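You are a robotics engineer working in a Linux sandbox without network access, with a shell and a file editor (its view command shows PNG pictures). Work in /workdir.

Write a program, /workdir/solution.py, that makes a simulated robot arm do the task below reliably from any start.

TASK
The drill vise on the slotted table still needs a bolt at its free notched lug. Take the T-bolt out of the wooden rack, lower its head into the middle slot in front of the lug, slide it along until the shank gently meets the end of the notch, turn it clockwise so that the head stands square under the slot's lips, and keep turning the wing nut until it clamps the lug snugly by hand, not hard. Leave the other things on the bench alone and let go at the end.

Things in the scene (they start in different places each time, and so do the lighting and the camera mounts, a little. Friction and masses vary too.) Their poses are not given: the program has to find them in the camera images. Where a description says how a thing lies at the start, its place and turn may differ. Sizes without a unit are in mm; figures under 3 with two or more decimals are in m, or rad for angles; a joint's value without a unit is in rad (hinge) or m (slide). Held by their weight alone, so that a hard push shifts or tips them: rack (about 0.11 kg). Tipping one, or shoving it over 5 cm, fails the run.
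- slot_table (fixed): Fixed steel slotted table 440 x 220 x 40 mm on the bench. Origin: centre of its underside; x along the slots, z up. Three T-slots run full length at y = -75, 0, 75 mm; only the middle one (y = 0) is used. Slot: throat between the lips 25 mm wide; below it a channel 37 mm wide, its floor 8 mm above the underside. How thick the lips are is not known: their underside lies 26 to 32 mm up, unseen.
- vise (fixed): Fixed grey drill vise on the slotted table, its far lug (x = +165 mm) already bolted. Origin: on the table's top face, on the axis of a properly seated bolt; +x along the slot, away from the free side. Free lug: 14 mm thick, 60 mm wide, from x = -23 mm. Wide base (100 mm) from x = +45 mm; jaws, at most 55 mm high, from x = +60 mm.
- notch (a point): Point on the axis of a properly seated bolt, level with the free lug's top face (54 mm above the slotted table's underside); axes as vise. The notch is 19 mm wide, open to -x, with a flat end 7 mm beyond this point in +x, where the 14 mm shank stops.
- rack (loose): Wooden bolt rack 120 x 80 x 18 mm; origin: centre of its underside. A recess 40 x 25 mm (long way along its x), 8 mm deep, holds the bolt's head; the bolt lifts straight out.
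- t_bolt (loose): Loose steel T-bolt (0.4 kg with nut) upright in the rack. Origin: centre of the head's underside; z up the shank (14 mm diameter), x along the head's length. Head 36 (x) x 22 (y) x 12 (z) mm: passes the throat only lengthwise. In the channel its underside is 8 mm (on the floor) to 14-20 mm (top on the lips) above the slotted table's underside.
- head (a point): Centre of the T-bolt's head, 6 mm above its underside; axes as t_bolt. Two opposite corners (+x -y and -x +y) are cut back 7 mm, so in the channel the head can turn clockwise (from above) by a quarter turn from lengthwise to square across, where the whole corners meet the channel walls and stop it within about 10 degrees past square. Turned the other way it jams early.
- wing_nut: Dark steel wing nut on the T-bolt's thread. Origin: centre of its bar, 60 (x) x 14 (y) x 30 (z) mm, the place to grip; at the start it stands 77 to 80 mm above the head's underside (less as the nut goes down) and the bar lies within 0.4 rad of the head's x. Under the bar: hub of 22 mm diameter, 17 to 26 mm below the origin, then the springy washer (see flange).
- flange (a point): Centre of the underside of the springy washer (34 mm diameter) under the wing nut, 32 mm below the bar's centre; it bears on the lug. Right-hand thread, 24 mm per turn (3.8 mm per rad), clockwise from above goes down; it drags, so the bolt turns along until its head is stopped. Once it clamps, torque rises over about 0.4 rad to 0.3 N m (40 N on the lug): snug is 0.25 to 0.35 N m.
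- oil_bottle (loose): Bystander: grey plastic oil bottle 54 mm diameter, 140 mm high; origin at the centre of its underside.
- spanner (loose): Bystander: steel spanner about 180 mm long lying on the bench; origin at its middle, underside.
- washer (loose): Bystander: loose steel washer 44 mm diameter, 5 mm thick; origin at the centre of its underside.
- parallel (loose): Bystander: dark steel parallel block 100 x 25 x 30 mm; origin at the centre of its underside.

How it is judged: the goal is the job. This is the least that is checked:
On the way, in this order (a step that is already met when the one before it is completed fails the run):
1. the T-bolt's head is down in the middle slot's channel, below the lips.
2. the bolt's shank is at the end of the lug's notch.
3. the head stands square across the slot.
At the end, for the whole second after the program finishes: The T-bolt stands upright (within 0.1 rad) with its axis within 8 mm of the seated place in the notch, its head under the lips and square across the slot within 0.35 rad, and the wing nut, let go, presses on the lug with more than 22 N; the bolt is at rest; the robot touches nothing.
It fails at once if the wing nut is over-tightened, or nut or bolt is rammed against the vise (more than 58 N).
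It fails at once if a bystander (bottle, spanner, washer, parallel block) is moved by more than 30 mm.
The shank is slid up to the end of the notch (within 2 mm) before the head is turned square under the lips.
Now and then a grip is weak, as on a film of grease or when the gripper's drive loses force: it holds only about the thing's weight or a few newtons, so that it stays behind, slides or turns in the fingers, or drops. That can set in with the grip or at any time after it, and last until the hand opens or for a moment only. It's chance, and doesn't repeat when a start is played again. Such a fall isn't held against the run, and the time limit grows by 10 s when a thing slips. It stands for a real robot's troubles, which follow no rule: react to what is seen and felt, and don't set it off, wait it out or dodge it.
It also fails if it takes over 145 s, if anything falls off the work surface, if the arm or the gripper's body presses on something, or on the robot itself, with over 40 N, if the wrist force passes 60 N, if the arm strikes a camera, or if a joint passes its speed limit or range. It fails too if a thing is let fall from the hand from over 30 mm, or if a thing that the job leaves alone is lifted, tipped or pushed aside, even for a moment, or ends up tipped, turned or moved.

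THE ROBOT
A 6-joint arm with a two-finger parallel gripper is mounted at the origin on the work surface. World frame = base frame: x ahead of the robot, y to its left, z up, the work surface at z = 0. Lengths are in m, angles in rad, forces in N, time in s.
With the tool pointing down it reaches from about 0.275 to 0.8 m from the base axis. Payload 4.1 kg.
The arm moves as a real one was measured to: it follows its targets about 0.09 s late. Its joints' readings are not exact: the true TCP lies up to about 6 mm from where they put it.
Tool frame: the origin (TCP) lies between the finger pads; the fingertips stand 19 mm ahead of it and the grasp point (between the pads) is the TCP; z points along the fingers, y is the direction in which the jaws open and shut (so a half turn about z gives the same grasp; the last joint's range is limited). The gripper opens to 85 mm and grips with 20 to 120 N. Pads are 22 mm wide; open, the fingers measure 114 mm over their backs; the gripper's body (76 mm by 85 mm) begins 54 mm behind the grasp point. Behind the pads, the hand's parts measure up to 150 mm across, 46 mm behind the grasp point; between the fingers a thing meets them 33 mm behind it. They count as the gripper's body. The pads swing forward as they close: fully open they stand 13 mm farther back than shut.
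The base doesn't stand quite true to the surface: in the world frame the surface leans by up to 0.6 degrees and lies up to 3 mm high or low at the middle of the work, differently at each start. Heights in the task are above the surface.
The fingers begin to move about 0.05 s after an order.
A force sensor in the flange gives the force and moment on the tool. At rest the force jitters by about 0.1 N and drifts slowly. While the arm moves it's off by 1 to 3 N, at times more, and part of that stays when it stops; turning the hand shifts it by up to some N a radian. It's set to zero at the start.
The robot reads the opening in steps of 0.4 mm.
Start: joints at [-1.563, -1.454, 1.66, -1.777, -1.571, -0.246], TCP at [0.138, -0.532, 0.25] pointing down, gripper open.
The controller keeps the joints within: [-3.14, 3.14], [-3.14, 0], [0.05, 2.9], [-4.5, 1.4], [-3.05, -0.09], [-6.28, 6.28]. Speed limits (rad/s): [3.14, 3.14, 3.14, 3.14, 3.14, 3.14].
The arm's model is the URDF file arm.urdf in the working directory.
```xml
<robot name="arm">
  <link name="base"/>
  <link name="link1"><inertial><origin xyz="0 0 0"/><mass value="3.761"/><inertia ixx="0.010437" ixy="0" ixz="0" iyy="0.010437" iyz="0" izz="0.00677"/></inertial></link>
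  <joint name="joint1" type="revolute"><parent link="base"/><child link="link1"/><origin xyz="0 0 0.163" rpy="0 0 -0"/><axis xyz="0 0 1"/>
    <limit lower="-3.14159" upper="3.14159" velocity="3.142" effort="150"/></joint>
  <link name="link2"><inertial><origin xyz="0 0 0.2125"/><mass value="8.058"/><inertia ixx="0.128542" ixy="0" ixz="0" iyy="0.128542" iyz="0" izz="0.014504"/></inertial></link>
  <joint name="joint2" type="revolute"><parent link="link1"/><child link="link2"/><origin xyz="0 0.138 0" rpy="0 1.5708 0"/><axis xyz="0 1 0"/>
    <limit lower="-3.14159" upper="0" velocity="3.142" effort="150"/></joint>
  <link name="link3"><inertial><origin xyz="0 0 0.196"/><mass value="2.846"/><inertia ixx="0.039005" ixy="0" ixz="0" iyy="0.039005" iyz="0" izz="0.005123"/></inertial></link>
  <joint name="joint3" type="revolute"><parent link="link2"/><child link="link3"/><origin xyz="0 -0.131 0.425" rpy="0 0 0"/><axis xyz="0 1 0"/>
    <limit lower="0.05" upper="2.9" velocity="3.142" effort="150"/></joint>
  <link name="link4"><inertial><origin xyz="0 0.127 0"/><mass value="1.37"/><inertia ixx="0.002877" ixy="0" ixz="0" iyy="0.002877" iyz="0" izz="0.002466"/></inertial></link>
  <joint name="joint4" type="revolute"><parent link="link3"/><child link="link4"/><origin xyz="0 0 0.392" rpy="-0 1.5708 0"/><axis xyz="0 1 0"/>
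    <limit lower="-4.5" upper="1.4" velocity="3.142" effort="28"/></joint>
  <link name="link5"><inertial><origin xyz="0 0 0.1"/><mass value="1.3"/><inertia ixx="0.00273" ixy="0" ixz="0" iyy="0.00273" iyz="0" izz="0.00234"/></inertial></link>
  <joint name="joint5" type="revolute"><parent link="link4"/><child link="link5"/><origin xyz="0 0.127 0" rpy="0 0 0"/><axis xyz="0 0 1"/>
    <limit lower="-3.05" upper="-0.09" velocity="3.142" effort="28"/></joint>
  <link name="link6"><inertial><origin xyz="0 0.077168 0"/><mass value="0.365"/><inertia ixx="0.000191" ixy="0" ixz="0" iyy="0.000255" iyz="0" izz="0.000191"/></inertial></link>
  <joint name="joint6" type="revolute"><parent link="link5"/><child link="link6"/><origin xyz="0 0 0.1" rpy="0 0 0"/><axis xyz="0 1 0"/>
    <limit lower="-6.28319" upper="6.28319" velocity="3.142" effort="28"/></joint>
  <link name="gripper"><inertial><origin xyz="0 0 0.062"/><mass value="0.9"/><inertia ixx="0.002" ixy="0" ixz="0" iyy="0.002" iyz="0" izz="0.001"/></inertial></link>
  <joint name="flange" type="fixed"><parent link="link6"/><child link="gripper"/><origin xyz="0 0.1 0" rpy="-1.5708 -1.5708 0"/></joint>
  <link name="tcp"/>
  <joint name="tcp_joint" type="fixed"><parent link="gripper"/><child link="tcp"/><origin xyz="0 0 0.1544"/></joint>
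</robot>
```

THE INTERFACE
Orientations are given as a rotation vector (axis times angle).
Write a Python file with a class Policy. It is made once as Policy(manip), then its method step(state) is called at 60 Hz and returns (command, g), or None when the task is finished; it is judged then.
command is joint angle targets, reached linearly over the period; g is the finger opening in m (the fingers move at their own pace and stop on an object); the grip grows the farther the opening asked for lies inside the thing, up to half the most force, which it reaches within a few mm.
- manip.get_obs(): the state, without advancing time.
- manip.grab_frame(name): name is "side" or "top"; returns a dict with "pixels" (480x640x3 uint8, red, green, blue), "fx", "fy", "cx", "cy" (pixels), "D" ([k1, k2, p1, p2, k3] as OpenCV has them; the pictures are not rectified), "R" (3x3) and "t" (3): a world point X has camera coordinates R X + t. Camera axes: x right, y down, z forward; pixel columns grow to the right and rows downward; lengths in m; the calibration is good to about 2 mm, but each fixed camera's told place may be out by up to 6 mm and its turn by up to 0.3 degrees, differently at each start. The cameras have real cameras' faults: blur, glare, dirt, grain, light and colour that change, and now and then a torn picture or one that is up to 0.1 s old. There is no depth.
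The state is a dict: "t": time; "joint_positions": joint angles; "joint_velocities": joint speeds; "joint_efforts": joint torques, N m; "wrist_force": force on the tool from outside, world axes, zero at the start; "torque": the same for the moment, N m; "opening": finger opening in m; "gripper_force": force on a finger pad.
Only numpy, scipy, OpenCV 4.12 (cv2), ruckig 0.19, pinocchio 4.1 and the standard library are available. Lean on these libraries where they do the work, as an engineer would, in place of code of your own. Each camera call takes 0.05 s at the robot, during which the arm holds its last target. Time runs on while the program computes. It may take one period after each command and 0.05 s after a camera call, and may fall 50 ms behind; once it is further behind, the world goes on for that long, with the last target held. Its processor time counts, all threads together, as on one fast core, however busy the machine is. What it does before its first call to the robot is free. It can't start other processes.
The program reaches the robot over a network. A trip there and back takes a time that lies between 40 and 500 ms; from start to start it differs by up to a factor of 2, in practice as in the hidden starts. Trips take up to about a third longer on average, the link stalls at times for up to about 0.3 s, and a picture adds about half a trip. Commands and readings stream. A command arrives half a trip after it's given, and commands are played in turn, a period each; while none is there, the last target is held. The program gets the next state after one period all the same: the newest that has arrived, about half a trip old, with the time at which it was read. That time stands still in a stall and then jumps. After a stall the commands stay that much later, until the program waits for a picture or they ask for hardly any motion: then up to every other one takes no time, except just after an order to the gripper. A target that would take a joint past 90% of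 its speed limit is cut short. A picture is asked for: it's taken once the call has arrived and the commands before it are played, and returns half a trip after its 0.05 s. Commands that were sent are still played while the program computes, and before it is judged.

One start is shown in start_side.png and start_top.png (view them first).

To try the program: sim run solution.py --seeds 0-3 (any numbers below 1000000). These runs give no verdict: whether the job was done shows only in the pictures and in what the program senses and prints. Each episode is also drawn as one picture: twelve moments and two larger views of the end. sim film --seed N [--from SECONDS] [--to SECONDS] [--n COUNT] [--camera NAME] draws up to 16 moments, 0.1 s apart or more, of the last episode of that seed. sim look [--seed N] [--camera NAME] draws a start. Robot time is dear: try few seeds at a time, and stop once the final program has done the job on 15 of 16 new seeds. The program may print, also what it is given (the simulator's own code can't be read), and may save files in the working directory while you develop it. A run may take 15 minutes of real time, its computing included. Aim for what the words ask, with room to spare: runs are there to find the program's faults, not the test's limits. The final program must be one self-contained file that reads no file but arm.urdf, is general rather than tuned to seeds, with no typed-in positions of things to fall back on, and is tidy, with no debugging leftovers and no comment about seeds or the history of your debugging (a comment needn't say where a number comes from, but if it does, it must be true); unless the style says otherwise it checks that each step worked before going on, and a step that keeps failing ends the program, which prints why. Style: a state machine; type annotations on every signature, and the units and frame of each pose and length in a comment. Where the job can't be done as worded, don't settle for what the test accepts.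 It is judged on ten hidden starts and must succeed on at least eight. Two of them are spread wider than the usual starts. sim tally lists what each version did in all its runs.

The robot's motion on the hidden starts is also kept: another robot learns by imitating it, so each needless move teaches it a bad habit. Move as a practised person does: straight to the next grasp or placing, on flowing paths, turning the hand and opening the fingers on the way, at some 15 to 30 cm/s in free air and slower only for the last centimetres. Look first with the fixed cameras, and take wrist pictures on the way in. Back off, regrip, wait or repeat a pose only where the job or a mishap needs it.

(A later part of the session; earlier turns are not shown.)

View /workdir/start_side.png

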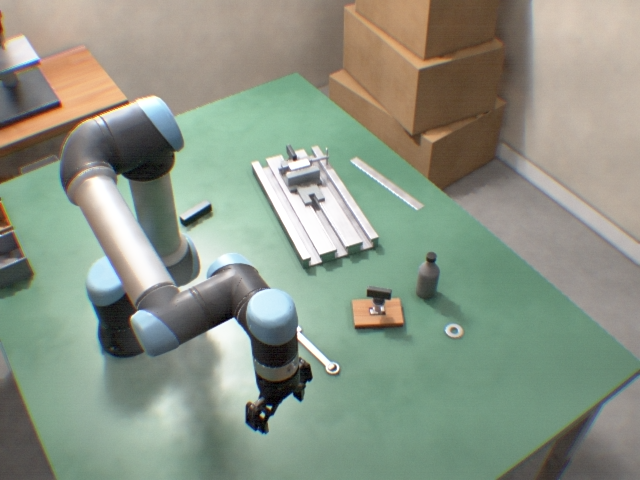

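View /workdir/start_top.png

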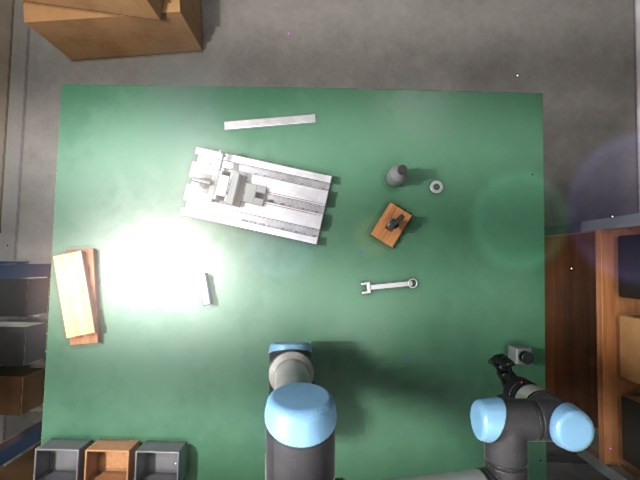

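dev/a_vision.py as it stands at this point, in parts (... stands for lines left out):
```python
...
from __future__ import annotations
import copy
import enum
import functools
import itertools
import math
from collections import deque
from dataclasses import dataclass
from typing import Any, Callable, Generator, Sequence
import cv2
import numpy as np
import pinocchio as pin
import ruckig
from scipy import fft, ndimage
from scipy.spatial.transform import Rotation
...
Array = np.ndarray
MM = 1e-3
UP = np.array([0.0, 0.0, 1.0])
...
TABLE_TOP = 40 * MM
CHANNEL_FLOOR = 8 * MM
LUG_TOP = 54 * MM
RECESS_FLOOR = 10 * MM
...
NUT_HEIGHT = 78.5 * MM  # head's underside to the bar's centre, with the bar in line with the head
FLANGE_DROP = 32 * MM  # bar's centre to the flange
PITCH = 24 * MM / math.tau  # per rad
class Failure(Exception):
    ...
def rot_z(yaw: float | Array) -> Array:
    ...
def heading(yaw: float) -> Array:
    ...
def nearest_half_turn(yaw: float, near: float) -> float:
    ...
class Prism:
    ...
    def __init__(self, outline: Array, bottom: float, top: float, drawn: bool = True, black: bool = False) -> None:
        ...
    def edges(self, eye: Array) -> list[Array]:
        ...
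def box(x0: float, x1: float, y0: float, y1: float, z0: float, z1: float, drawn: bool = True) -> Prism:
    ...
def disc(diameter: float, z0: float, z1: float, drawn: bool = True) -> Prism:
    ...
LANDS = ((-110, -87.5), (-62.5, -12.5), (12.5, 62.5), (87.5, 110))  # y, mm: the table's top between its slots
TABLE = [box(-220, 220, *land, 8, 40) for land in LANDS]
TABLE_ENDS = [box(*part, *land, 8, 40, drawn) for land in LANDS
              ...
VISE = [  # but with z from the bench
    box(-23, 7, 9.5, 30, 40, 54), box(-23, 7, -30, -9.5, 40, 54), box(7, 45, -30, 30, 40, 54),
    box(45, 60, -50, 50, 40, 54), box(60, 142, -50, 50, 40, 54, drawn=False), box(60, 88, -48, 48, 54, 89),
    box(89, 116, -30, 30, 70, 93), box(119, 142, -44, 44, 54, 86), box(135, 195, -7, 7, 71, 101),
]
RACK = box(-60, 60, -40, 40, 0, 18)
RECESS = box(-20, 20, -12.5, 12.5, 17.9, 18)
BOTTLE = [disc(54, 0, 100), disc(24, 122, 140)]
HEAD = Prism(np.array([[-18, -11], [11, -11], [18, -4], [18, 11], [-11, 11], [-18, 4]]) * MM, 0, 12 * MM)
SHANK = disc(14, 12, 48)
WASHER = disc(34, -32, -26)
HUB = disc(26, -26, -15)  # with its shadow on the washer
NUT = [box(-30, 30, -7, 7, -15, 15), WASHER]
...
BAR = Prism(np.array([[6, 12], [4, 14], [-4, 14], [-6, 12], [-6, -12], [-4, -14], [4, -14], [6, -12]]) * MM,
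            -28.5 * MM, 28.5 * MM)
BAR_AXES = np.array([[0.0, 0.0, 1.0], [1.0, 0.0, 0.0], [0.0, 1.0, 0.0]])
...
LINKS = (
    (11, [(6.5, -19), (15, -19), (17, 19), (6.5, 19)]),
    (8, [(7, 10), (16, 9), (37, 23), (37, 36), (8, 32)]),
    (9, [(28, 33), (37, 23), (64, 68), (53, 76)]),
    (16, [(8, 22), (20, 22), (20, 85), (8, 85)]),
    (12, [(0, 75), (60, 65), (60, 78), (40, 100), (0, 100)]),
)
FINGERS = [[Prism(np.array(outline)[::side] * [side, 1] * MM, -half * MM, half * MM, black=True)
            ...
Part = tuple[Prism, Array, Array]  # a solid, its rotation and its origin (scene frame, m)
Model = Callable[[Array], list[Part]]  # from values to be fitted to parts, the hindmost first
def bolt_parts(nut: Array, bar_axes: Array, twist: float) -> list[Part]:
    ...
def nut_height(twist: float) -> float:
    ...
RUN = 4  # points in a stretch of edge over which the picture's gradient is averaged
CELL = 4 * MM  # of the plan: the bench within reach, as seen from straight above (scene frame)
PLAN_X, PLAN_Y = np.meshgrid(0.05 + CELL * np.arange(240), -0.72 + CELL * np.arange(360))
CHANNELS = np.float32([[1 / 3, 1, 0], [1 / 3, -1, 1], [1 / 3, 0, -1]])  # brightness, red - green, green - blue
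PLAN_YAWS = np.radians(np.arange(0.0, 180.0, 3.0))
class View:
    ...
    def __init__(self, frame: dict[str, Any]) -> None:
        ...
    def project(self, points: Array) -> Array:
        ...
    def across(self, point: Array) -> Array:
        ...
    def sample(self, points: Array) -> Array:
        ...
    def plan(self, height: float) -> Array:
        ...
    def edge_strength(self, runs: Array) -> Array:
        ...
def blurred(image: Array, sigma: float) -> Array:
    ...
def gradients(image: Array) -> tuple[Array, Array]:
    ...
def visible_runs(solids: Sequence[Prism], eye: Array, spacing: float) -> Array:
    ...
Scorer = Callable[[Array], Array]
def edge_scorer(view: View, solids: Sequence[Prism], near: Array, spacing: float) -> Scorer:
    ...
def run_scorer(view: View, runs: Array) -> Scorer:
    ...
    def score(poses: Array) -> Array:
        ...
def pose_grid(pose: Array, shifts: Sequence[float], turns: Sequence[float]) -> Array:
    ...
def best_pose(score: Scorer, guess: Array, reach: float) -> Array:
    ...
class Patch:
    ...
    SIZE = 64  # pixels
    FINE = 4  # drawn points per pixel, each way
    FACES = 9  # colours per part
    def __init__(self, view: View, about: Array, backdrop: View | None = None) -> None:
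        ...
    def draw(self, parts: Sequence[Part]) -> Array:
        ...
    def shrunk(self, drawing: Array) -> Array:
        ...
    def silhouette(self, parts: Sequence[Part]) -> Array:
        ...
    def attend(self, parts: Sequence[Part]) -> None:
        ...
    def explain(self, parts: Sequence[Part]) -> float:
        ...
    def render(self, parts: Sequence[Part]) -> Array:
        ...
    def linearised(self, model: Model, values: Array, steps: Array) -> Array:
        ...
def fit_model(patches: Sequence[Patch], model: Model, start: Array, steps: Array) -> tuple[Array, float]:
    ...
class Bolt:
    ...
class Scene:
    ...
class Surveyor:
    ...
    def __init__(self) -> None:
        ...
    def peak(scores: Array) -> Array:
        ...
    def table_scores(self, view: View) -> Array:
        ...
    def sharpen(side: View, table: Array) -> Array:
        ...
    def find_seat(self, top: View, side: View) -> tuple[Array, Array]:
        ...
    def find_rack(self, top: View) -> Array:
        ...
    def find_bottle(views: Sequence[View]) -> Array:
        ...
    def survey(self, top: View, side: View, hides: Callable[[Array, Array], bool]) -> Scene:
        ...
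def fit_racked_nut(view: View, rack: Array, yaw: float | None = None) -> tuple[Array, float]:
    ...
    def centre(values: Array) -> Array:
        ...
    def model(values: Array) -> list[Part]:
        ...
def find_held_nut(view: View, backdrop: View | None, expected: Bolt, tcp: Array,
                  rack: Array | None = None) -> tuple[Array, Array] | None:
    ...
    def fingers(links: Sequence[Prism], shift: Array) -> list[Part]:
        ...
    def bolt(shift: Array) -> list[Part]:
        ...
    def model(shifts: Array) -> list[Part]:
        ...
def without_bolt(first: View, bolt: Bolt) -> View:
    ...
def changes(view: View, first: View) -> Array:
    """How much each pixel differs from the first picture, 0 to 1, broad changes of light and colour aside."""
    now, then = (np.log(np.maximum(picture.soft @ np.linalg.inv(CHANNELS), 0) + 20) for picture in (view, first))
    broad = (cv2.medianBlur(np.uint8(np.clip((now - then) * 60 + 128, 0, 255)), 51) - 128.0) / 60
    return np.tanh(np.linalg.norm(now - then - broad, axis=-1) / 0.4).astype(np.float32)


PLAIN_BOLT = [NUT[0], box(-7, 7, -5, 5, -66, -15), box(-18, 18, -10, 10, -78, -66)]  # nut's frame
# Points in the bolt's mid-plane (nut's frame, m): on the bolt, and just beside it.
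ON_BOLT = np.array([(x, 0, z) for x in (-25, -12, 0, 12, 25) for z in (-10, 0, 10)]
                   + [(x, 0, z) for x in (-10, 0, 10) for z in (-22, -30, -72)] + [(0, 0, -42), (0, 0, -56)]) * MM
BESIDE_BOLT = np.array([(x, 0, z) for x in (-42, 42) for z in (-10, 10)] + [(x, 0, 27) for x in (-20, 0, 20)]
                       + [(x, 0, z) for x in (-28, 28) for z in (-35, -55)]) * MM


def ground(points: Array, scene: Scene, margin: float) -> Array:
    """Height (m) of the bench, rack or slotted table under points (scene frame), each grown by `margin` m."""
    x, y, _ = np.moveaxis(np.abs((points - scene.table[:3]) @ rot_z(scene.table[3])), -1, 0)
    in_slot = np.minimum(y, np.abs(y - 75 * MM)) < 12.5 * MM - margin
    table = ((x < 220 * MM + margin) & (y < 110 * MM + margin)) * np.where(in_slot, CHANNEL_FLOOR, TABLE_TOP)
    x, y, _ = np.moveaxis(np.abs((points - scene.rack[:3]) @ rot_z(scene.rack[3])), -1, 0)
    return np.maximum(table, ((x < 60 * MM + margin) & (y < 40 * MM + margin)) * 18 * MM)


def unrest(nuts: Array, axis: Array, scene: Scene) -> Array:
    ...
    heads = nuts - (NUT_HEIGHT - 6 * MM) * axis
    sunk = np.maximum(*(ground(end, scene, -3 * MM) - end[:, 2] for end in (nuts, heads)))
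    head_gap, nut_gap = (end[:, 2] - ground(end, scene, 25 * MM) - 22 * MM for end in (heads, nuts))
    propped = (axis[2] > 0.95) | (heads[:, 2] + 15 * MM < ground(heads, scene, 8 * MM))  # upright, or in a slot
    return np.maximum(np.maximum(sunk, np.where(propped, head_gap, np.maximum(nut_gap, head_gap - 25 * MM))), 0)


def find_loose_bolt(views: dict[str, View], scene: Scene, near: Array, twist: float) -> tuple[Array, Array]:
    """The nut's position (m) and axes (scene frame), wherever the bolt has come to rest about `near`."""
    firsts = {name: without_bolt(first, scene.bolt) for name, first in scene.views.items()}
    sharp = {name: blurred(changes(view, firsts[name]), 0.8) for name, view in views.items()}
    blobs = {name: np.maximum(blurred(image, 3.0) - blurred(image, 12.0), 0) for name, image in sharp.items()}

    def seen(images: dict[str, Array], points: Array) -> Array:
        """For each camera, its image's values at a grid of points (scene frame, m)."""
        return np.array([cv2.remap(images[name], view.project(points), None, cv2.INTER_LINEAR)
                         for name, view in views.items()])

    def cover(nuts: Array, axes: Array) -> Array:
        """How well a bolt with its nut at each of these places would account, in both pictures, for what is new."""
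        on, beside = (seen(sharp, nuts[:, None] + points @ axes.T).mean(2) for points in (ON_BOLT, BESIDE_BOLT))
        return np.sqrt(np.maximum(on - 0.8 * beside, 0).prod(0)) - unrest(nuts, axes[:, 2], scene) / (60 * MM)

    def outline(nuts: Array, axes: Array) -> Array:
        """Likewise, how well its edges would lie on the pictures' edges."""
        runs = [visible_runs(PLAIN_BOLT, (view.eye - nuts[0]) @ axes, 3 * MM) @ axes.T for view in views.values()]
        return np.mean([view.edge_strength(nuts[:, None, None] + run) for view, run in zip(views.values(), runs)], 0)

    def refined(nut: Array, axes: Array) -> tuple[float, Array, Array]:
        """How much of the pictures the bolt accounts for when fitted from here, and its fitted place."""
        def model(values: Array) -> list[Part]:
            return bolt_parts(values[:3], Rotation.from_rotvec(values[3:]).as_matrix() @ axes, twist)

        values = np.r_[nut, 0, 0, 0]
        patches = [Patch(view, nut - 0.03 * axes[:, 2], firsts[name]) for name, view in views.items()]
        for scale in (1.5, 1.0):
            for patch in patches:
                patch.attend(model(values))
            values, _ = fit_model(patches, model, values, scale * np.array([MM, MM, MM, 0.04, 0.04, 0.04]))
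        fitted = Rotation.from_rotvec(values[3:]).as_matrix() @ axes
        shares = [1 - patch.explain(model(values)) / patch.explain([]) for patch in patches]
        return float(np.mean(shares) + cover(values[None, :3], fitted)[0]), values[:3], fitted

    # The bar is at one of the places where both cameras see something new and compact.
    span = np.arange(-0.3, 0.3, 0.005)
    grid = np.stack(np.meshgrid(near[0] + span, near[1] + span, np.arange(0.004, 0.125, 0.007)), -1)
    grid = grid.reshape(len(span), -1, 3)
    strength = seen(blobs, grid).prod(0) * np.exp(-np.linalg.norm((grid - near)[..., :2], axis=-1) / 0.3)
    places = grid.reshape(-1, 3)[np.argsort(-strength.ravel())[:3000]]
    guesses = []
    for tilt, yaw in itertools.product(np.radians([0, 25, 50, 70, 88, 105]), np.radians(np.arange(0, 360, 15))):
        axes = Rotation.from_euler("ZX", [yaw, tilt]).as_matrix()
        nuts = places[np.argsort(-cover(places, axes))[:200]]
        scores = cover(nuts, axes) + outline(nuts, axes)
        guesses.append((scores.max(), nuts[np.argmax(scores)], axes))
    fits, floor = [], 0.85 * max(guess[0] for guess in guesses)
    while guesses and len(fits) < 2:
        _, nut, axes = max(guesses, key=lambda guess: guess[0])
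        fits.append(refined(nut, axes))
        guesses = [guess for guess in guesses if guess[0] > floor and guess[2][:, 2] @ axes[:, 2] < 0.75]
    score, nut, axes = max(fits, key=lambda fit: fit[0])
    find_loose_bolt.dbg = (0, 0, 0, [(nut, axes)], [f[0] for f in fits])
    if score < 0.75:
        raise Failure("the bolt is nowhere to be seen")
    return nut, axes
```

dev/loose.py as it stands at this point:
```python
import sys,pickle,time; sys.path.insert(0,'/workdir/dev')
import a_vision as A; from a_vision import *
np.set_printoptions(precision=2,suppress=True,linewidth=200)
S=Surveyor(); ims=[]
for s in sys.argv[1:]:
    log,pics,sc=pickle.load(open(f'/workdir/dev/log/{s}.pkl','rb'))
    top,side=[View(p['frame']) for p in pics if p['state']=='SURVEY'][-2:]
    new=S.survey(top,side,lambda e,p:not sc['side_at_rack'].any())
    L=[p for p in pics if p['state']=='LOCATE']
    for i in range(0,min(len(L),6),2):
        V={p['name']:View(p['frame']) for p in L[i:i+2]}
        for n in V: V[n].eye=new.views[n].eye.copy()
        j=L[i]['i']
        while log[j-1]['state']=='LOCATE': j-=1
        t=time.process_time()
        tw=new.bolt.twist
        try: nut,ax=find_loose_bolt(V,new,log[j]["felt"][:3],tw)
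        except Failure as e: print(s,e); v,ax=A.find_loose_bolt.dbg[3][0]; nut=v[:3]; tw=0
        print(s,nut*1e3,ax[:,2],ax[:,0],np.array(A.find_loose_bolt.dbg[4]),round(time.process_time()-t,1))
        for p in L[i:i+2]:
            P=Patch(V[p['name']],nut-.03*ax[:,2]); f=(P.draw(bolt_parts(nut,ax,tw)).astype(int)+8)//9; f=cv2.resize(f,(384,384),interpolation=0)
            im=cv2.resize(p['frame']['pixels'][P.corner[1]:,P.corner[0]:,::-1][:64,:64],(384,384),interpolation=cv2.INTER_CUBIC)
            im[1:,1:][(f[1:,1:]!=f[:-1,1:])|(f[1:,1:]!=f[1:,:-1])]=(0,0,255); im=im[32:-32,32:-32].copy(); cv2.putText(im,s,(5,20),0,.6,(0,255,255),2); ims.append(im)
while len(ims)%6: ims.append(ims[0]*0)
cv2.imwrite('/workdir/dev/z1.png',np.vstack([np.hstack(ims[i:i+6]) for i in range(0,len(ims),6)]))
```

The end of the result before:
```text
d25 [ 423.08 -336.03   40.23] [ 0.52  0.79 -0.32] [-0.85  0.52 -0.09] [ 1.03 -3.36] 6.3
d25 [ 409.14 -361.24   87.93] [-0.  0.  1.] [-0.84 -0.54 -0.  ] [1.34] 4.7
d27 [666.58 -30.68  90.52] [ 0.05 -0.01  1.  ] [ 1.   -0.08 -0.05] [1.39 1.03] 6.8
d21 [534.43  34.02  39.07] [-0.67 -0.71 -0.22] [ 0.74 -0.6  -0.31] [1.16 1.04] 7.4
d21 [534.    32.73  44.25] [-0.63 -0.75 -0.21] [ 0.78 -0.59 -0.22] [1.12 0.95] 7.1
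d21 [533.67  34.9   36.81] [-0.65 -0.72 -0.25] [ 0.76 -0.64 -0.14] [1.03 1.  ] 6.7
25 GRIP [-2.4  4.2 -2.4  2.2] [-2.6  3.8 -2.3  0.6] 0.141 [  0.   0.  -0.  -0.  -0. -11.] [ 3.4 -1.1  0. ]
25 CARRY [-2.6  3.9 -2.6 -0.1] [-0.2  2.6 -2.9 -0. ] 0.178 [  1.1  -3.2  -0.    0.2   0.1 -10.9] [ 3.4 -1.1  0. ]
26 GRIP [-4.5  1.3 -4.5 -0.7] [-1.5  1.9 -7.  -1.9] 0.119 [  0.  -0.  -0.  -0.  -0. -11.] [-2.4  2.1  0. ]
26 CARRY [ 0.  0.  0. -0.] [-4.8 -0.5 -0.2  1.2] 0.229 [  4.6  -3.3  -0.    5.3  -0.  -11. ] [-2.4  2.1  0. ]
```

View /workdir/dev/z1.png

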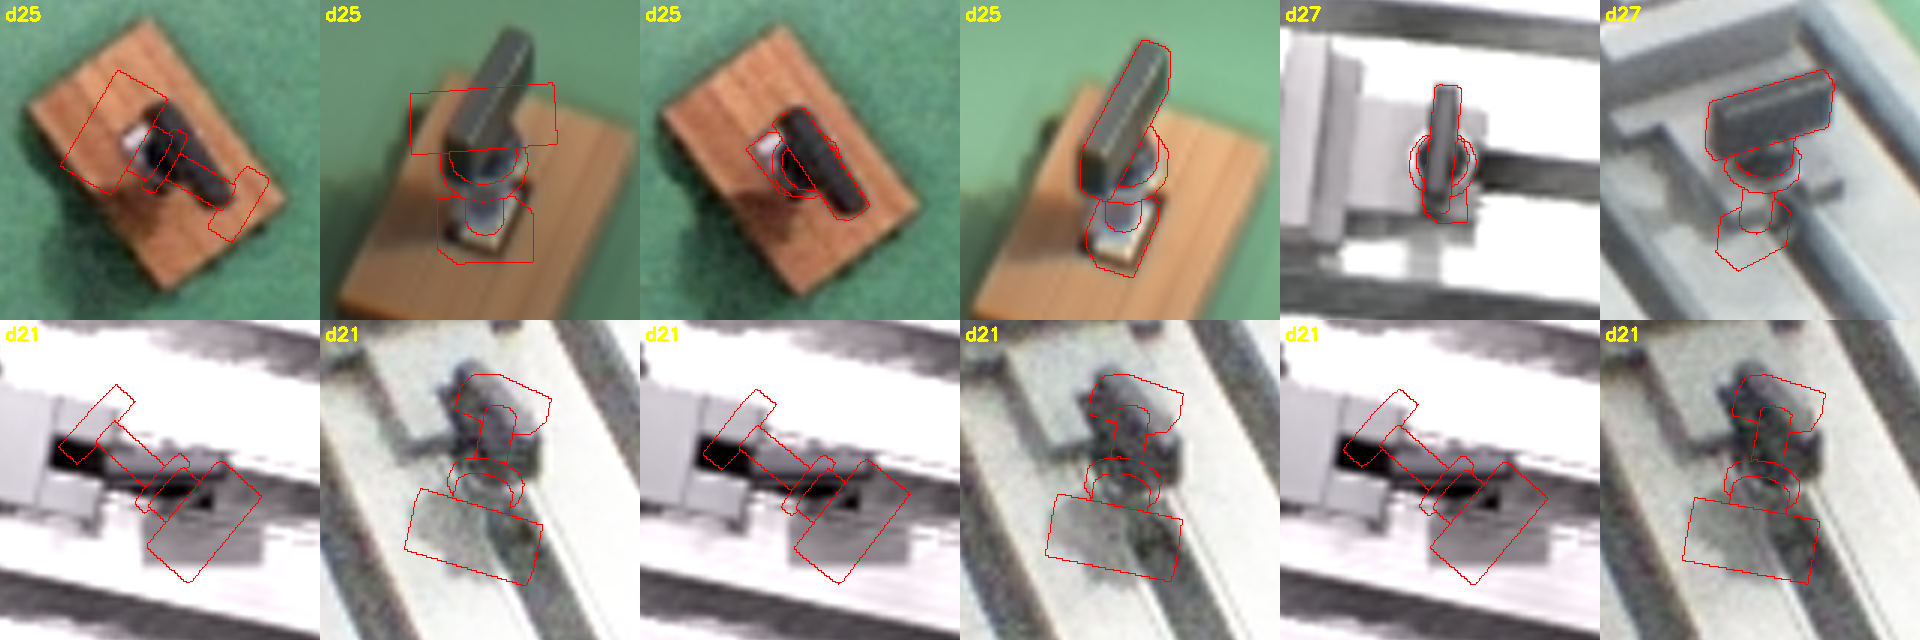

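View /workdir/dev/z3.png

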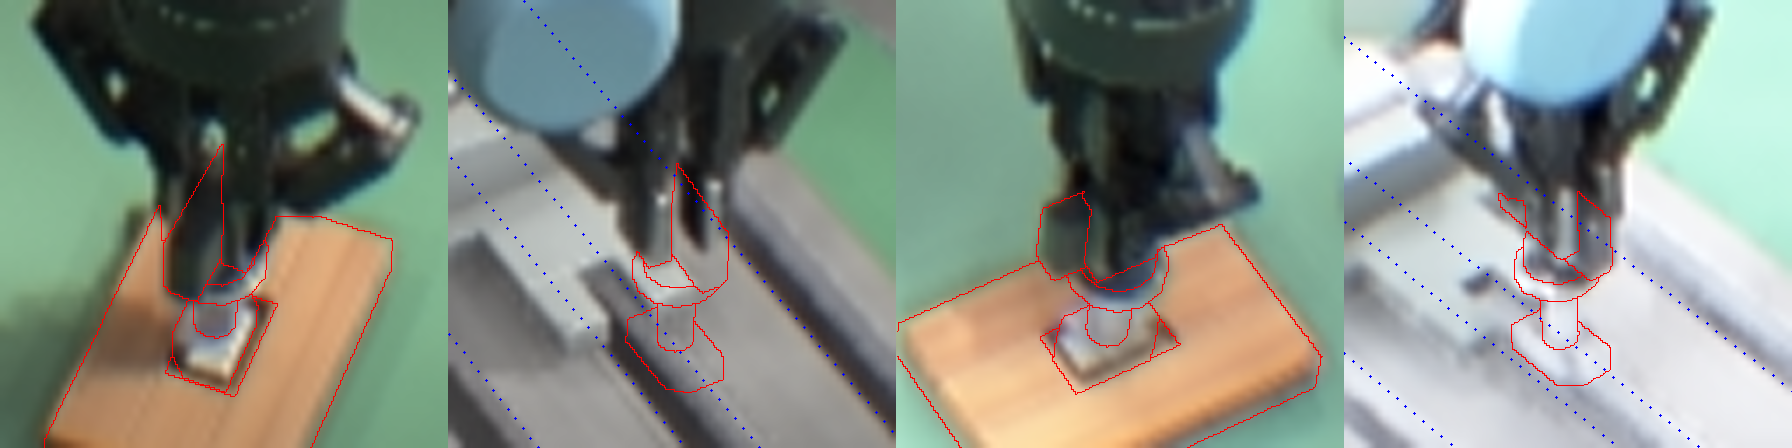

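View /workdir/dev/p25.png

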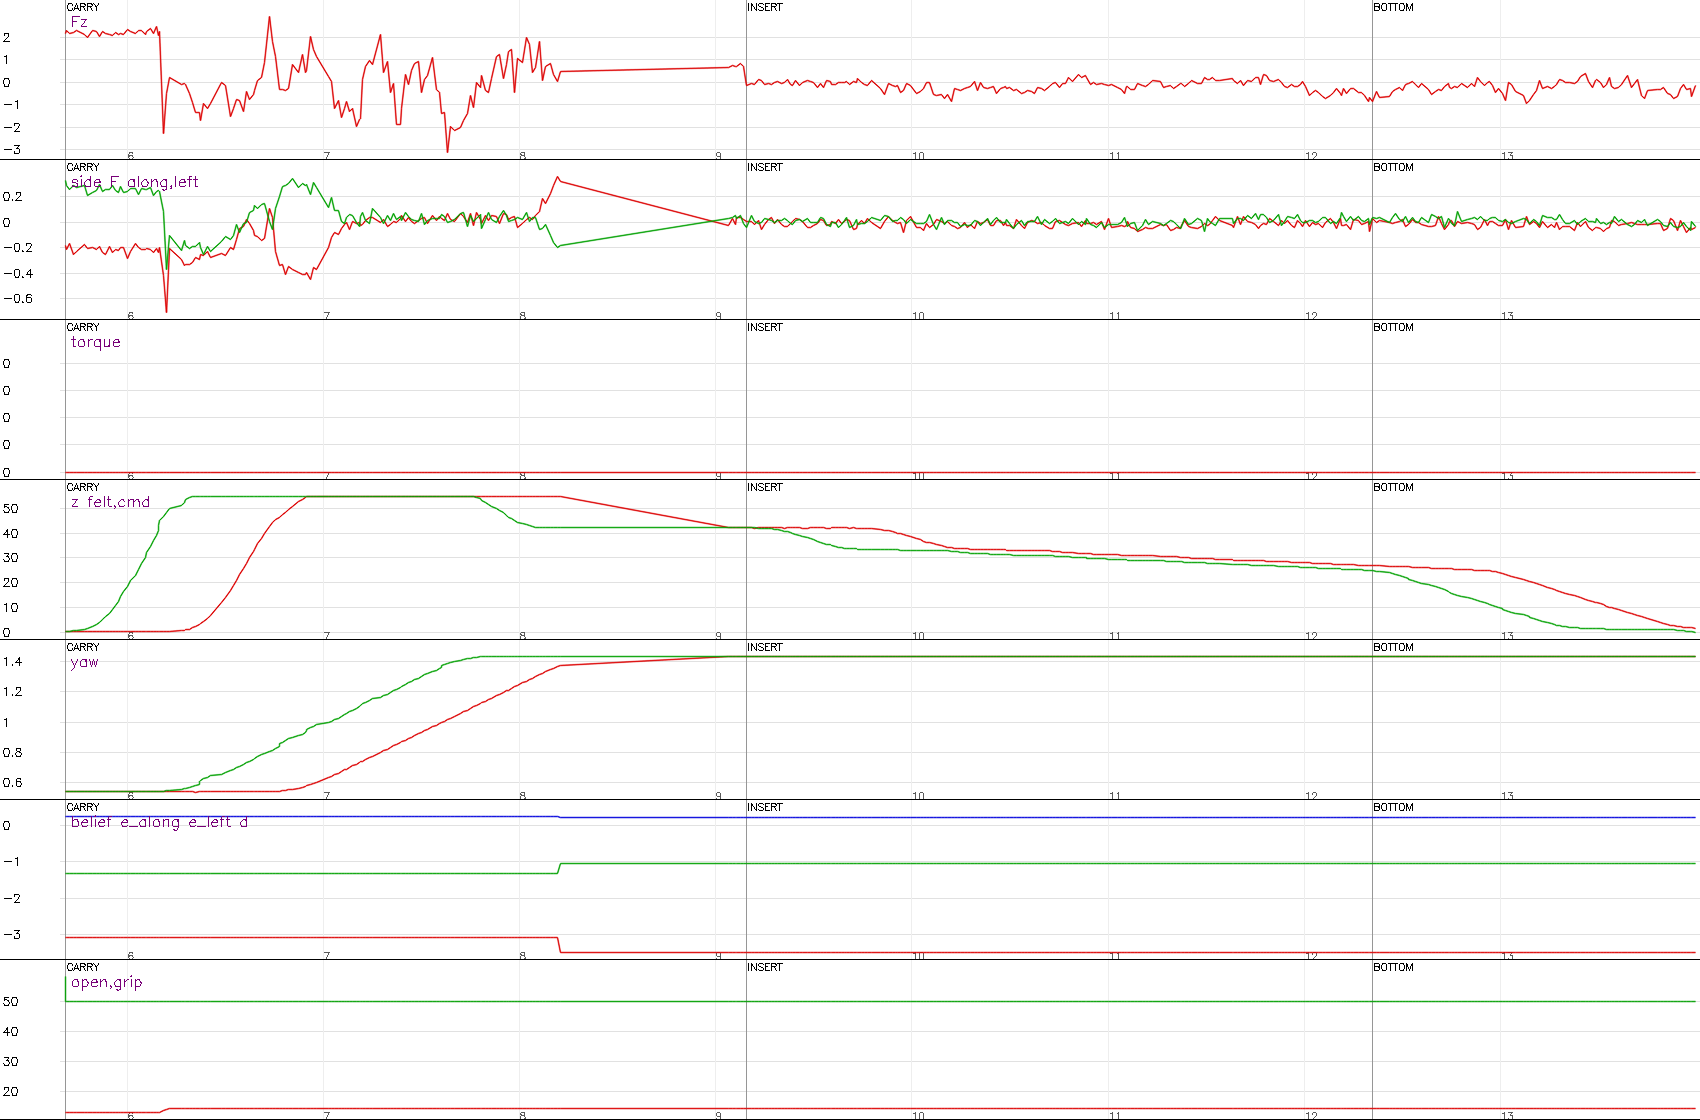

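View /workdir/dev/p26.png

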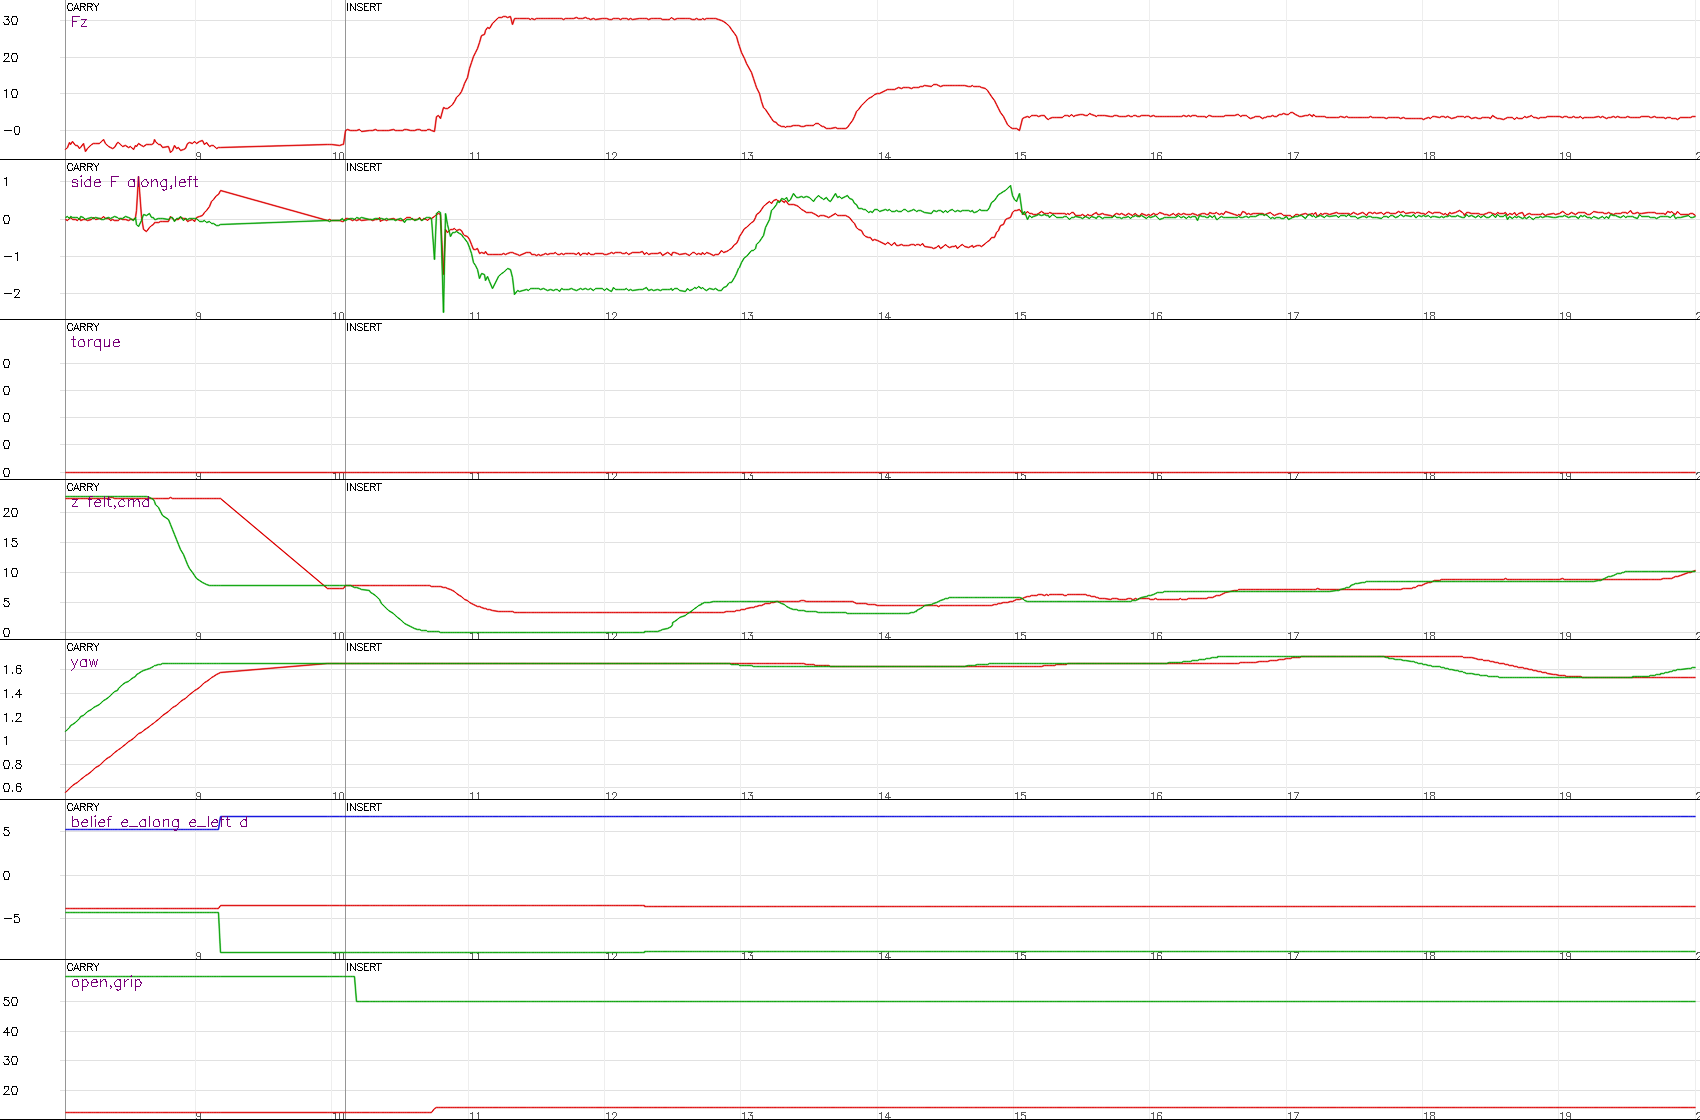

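```bash
cd /workdir && for s in 16 20; do cp dev/log/r$s.pkl dev/log/d$s.pkl; done; python - <<'E'
s=open('dev/a_vision.py').read()
a=s.index("PLAIN_BOLT = [")
b=s.index("def ground(")
c=s.index("def find_loose_bolt")
s=s[:a]+'''PLAIN_BOLT = [NUT[0], box(-7, 7, -5, 5, -66, -15), box(-18, 18, -10, 10, -78, -66)]  # nut's frame
'''+s[s.index("# Points in the bolt's mid-plane"):c]+'''class BoltFinder:
    """Finds the bolt after a slip, by what is new in the pictures since the survey."""

    def __init__(self, views: dict[str, View], scene: Scene, twist: float) -> None:
        self.views, self.scene, self.twist = list(views.values()), scene, twist
        self.firsts = [without_bolt(scene.views[name], scene.bolt) for name in views]
        self.changes = [blurred(changes(view, first), 0.8) for view, first in zip(self.views, self.firsts)]

    def seen(self, images: Sequence[Array], points: Array) -> Array:
        """For each camera, its image's values at a grid of points (scene frame, m)."""
        return np.array([cv2.remap(image, view.project(points), None, cv2.INTER_LINEAR)
                         for image, view in zip(images, self.views)])

    def cover(self, nuts: Array, axes: Array) -> Array:
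        """How well a bolt with its nut at each place (scene frame, m) would account for what is new."""
        on, beside = (self.seen(self.changes, nuts[:, None] + at @ axes.T).mean(2) for at in (ON_BOLT, BESIDE_BOLT))
        return np.sqrt(np.maximum(on - 0.8 * beside, 0).prod(0)) - unrest(nuts, axes[:, 2], self.scene) / (60 * MM)

    def outline(self, solids: Sequence[Prism], nuts: Array, axes: Array) -> Array:
        """Likewise, how well the edges of these solids (nut's frame) would lie on the pictures' edges."""
        runs = [visible_runs(solids, (view.eye - nuts.mean(0)) @ axes, 3 * MM) @ axes.T for view in self.views]
        return np.mean([view.edge_strength(nuts[:, None, None] + run) for view, run in zip(self.views, runs)], 0)

    def refine(self, nut: Array, axes: Array) -> tuple[float, Array, Array]:
        """Fit the bolt from this guess: the share of the pictures that it explains, and its place."""
        def model(values: Array) -> list[Part]:
            return bolt_parts(values[:3], Rotation.from_rotvec(values[3:]).as_matrix() @ axes, self.twist)

        values = np.r_[nut, 0, 0, 0]
        patches = [Patch(view, nut - 0.03 * axes[:, 2], first) for view, first in zip(self.views, self.firsts)]
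        for scale in (1.5, 1.0):
            for patch in patches:
                patch.attend(model(values))
            values, _ = fit_model(patches, model, values, scale * np.array([MM, MM, MM, 0.04, 0.04, 0.04]))
        share = float(np.mean([1 - patch.explain(model(values)) / patch.explain([]) for patch in patches]))
        fitted = Rotation.from_rotvec(values[3:]).as_matrix() @ axes
        print('   ', (nut*1e3).round(), axes[:,2].round(2), (values[:3]*1e3).round(), fitted[:,2].round(2), np.round(share,2), self.cover(values[None,:3],fitted),self.outline(NUT[:1],values[None,:3],fitted))
        return share, values[:3], fitted

    def standing(self, about: Array) -> tuple[float, Array, Array]:
        """The best fit of a bolt that stands about upright with its nut near this place (scene frame, m)."""
        span = np.arange(-24, 25, 4)
        nuts = about + np.array(list(itertools.product(span, span, [0]))) * MM
        turns = rot_z(np.radians(np.arange(0, 180, 7.5)))
        scores = np.array([self.cover(nuts, axes) + self.outline(NUT[:1], nuts, axes) for axes in turns])
        turn, place = np.unravel_index(np.argmax(scores), scores.shape)
        return self.refine(nuts[place], turns[turn])

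    def anywhere(self, near: Array) -> list[tuple[float, Array, Array]]:
        """The best two fits of a bolt that has come to rest in any way about `near` (scene frame, m)."""
        # The bar is at one of the places where both cameras see something new and compact.
        blobs = [np.maximum(blurred(image, 3.0) - blurred(image, 12.0), 0) for image in self.changes]
        span = np.arange(-0.3, 0.3, 0.005)
        grid = np.stack(np.meshgrid(near[0] + span, near[1] + span, np.arange(0.004, 0.125, 0.007)), -1)
        grid = grid.reshape(len(span), -1, 3)
        strength = self.seen(blobs, grid).prod(0) * np.exp(-np.linalg.norm((grid - near)[..., :2], axis=-1) / 0.3)
        places = grid.reshape(-1, 3)[np.argsort(-strength.ravel())[:3000]]
        guesses = []
        for tilt, yaw in itertools.product(np.radians([0, 25, 50, 70, 88, 105]), np.radians(np.arange(0, 360, 15))):
            axes = Rotation.from_euler("ZX", [yaw, tilt]).as_matrix()
            nuts = places[np.argsort(-self.cover(places, axes))[:200]]
            scores = self.cover(nuts, axes) + self.outline(PLAIN_BOLT, nuts, axes)
            guesses.append((scores.max(), nuts[np.argmax(scores)], axes))
        guesses.sort(key=lambda guess: -guess[0])
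        rival = next(guess for guess in guesses if guess[2][:, 2] @ guesses[0][2][:, 2] < 0.75)
        return [self.refine(*guess[1:]) for guess in (guesses[0], rival)]

    def find(self, near: Array) -> tuple[Array, Array]:
        """The nut's position (m) and axes (scene frame) after a slip with it at about `near`."""
        scene = self.scene
        x, y, _ = (near - scene.table[:3]) @ rot_z(scene.table[3])
        over_slot = abs(x) < 0.22 and abs(y) < 12 * MM
        likely = np.r_[near[:2], CHANNEL_FLOOR + nut_height(self.twist)] if over_slot else scene.bolt.nut[:3]
        fits = [self.standing(likely)] + self.anywhere(near)
        BoltFinder.dbg=[f[0] for f in fits]
        share, nut, axes = max(fits, key=lambda fit: fit[0])
        return nut, axes
'''
open('dev/a_vision.py','w').write(s)
s=open('dev/loose.py').read()
s=s.replace('find_loose_bolt(V,new,log[j]["felt"][:3],tw)','BoltFinder(V,new,tw).find(log[j]["felt"][:3]-log[j]["mean"][:3])').replace("A.find_loose_bolt.dbg[4]","A.BoltFinder.dbg").replace("min(len(L),6)","min(len(L),4)")
open('dev/loose.py','w').write(s)
E
python dev/loose.py d25 d27 d21 d16 d20 d17 d18 d19
```

View /workdir/dev/z1.png

```text
    [635. -16.  86.] [0. 0. 1.] [637. -24.  83.] [0.2  0.09 0.98] -0.47 [-0.43] [1.74]
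    [ 418. -340.   39.] [ 0.48  0.84 -0.26] [ 428. -339.   36.] [ 0.61  0.7  -0.38] 0.72 [0.32] [1.39]
    [ 418. -340.   67.] [ 0.21 -0.37  0.91] [ 411. -358.   81.] [ 0.14 -0.36  0.92] 0.86 [-0.22] [1.92]
d25 [ 410.75 -357.79   80.75] [ 0.14 -0.36  0.92] [0.8  0.59 0.11] [-0.47  0.72  0.86] 8.6
    [ 408. -361.   88.] [0. 0. 1.] [ 409. -361.   88.] [0. 0. 1.] 0.9 [0.43] [2.19]
    [ 408. -362.   88.] [0. 0. 1.] [ 409. -361.   88.] [0.01 0.   1.  ] 0.9 [0.44] [2.18]
    [ 413. -372.   46.] [ 0.2  -0.74  0.64] [ 412. -371.   62.] [ 0.08 -0.67  0.73] 0.8 [0.07] [1.83]
d25 [ 409.33 -361.08   87.64] [0. 0. 1.] [ 0.84  0.54 -0.  ] [0.9 0.9 0.8] 8.1
    [668. -29.  86.] [0. 0. 1.] [666. -31.  90.] [0.03 0.01 1.  ] 0.9 [0.49] [2.18]
    [667. -29.  88.] [0. 0. 1.] [667. -31.  90.] [ 0.05 -0.    1.  ] 0.9 [0.48] [2.16]
    [662. -34.  53.] [0.   0.94 0.34] [668. -29.  65.] [0.03 0.84 0.54] 0.64 [0.41] [1.61]
d27 [666.34 -30.54  90.38] [0.03 0.01 1.  ] [-0.99  0.1   0.03] [0.9  0.9  0.64] 7.7
    [552.  70.  87.] [0. 0. 1.] [556.  71.  91.] [0.21 0.38 0.9 ] 0.65 [-0.2] [2.08]
    [541.  40.  25.] [-0.48 -0.84 -0.26] [533.  36.  38.] [-0.72 -0.67 -0.18] 0.64 [0.51] [1.59]
    [551.  45. 102.] [0. 0. 1.] [555.  44.  94.] [ 0.28 -0.05  0.96] 0.83 [0.23] [2.03]
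d21 [555.38  44.09  93.93] [ 0.28 -0.05  0.96] [0.   1.   0.05] [0.65 0.64 0.83] 9.0
    [ 471. -239.   89.] [0. 0. 1.] [ 483. -232.   78.] [-0.03  0.11  0.99] 0.63 [0.12] [1.24]
    [540.  39.  39.] [-0.48 -0.84 -0.26] [536.  34.  45.] [-0.59 -0.77 -0.22] 0.59 [0.52] [1.6]
    [555.  44.  95.] [0. 0. 1.] [557.  46.  91.] [ 0.27 -0.05  0.96] 0.83 [0.14] [1.98]
d21 [556.78  45.59  91.18] [ 0.27 -0.05  0.96] [-0.01 -1.   -0.05] [0.63 0.59 0.83] 8.3
    [ 460. -327.   88.] [0. 0. 1.] [ 458. -332.   92.] [-0.06 -0.01  1.  ] 0.51 [0.19] [1.24]
    [ 498. -246.   74.] [0. 0. 1.] [ 494. -249.   80.] [-0.02 -0.01  1.  ] 0.9 [0.56] [2.12]
    [ 518. -206.   25.] [ 0.48  0.84 -0.26] [ 524. -207.   20.] [ 0.56  0.8  -0.22] 0.72 [0.48] [1.52]
d16 [ 494.45 -248.8    79.63] [-0.02 -0.01  1.  ] [-0.8   0.61 -0.01] [0.51 0.9  0.72] 8.5
    [ 551. -406.   87.] [0. 0. 1.] [ 547. -411.   95.] [-0.02 -0.02  1.  ] 0.88 [0.6] [2.33]
    [ 548. -410.   95.] [0. 0. 1.] [ 547. -411.   95.] [-0.03 -0.02  1.  ] 0.88 [0.6] [2.34]
    [ 553. -440.   18.] [-0.26 -0.97  0.03] [ 553. -434.   19.] [-0.25 -0.97 -0.06] 0.79 [0.37] [1.86]
d20 [ 546.64 -411.13   94.71] [-0.03 -0.02  1.  ] [-0.93  0.36 -0.02] [0.88 0.88 0.79] 7.8
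    [604.  31.  86.] [0. 0. 1.] [594.  14. 104.] [ 0.07 -0.1   0.99] 0.28 [-0.12] [1.45]
    [643. -93.  60.] [ 0.87 -0.5   0.03] [645. -88.  47.] [ 0.88 -0.48  0.02] 0.79 [0.5] [1.28]
    [633. -83.  46.] [-0.66 -0.66  0.34] [634. -91.  40.] [-0.61 -0.72  0.34] 0.58 [0.49] [1.18]
d17 [645.15 -87.79  47.22] [ 0.88 -0.48  0.02] [0.47 0.87 0.11] [0.28 0.79 0.58] 8.4
    [ 407. -375.   88.] [0. 0. 1.] [ 406. -374.   83.] [-0.11 -0.09  0.99] 0.66 [0.] [1.24]
    [ 493. -186.   60.] [0.38 0.66 0.64] [ 494. -185.   53.] [0.36 0.67 0.65] 0.84 [0.47] [1.9]
    [ 488. -186.   18.] [ 0.48  0.84 -0.26] [ 497. -185.   25.] [ 0.54  0.84 -0.1 ] 0.72 [0.21] [1.62]
d18 [ 493.78 -185.4    53.31] [0.36 0.67 0.65] [-0.87  0.49 -0.02] [0.66 0.84 0.72] 9.0
    [ 446. -269.   89.] [0. 0. 1.] [ 447. -274.   86.] [-0.02  0.13  0.99] 0.47 [0.18] [2.02]
    [ 439. -327.    4.] [-0.25 -0.93 -0.26] [ 442. -322.    8.] [-0.23 -0.93 -0.3 ] 0.88 [0.51] [2.45]
    [ 444. -257.   67.] [-0.11  0.41  0.91] [ 457. -246.   59.] [0.08 0.64 0.77] 0.74 [0.15] [1.84]
d19 [ 441.73 -321.84    7.53] [-0.23 -0.93 -0.3 ] [ 0.97 -0.25  0.01] [0.47 0.88 0.74] 8.1
    [ 446. -269.   89.] [0. 0. 1.] [ 445. -274.   84.] [-0.03  0.11  0.99] 0.44 [0.1] [2.2]
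    [ 442. -325.    4.] [-0.25 -0.93 -0.26] [ 442. -322.    8.] [-0.23 -0.93 -0.29] 0.87 [0.51] [2.43]
    [ 447. -255.   67.] [-0.11  0.41  0.91] [ 456. -247.   61.] [0.1  0.67 0.74] 0.71 [0.09] [1.76]
d19 [ 441.54 -321.98    7.97] [-0.23 -0.93 -0.29] [ 0.97 -0.25  0.01] [0.44 0.87 0.71] 8.3
```

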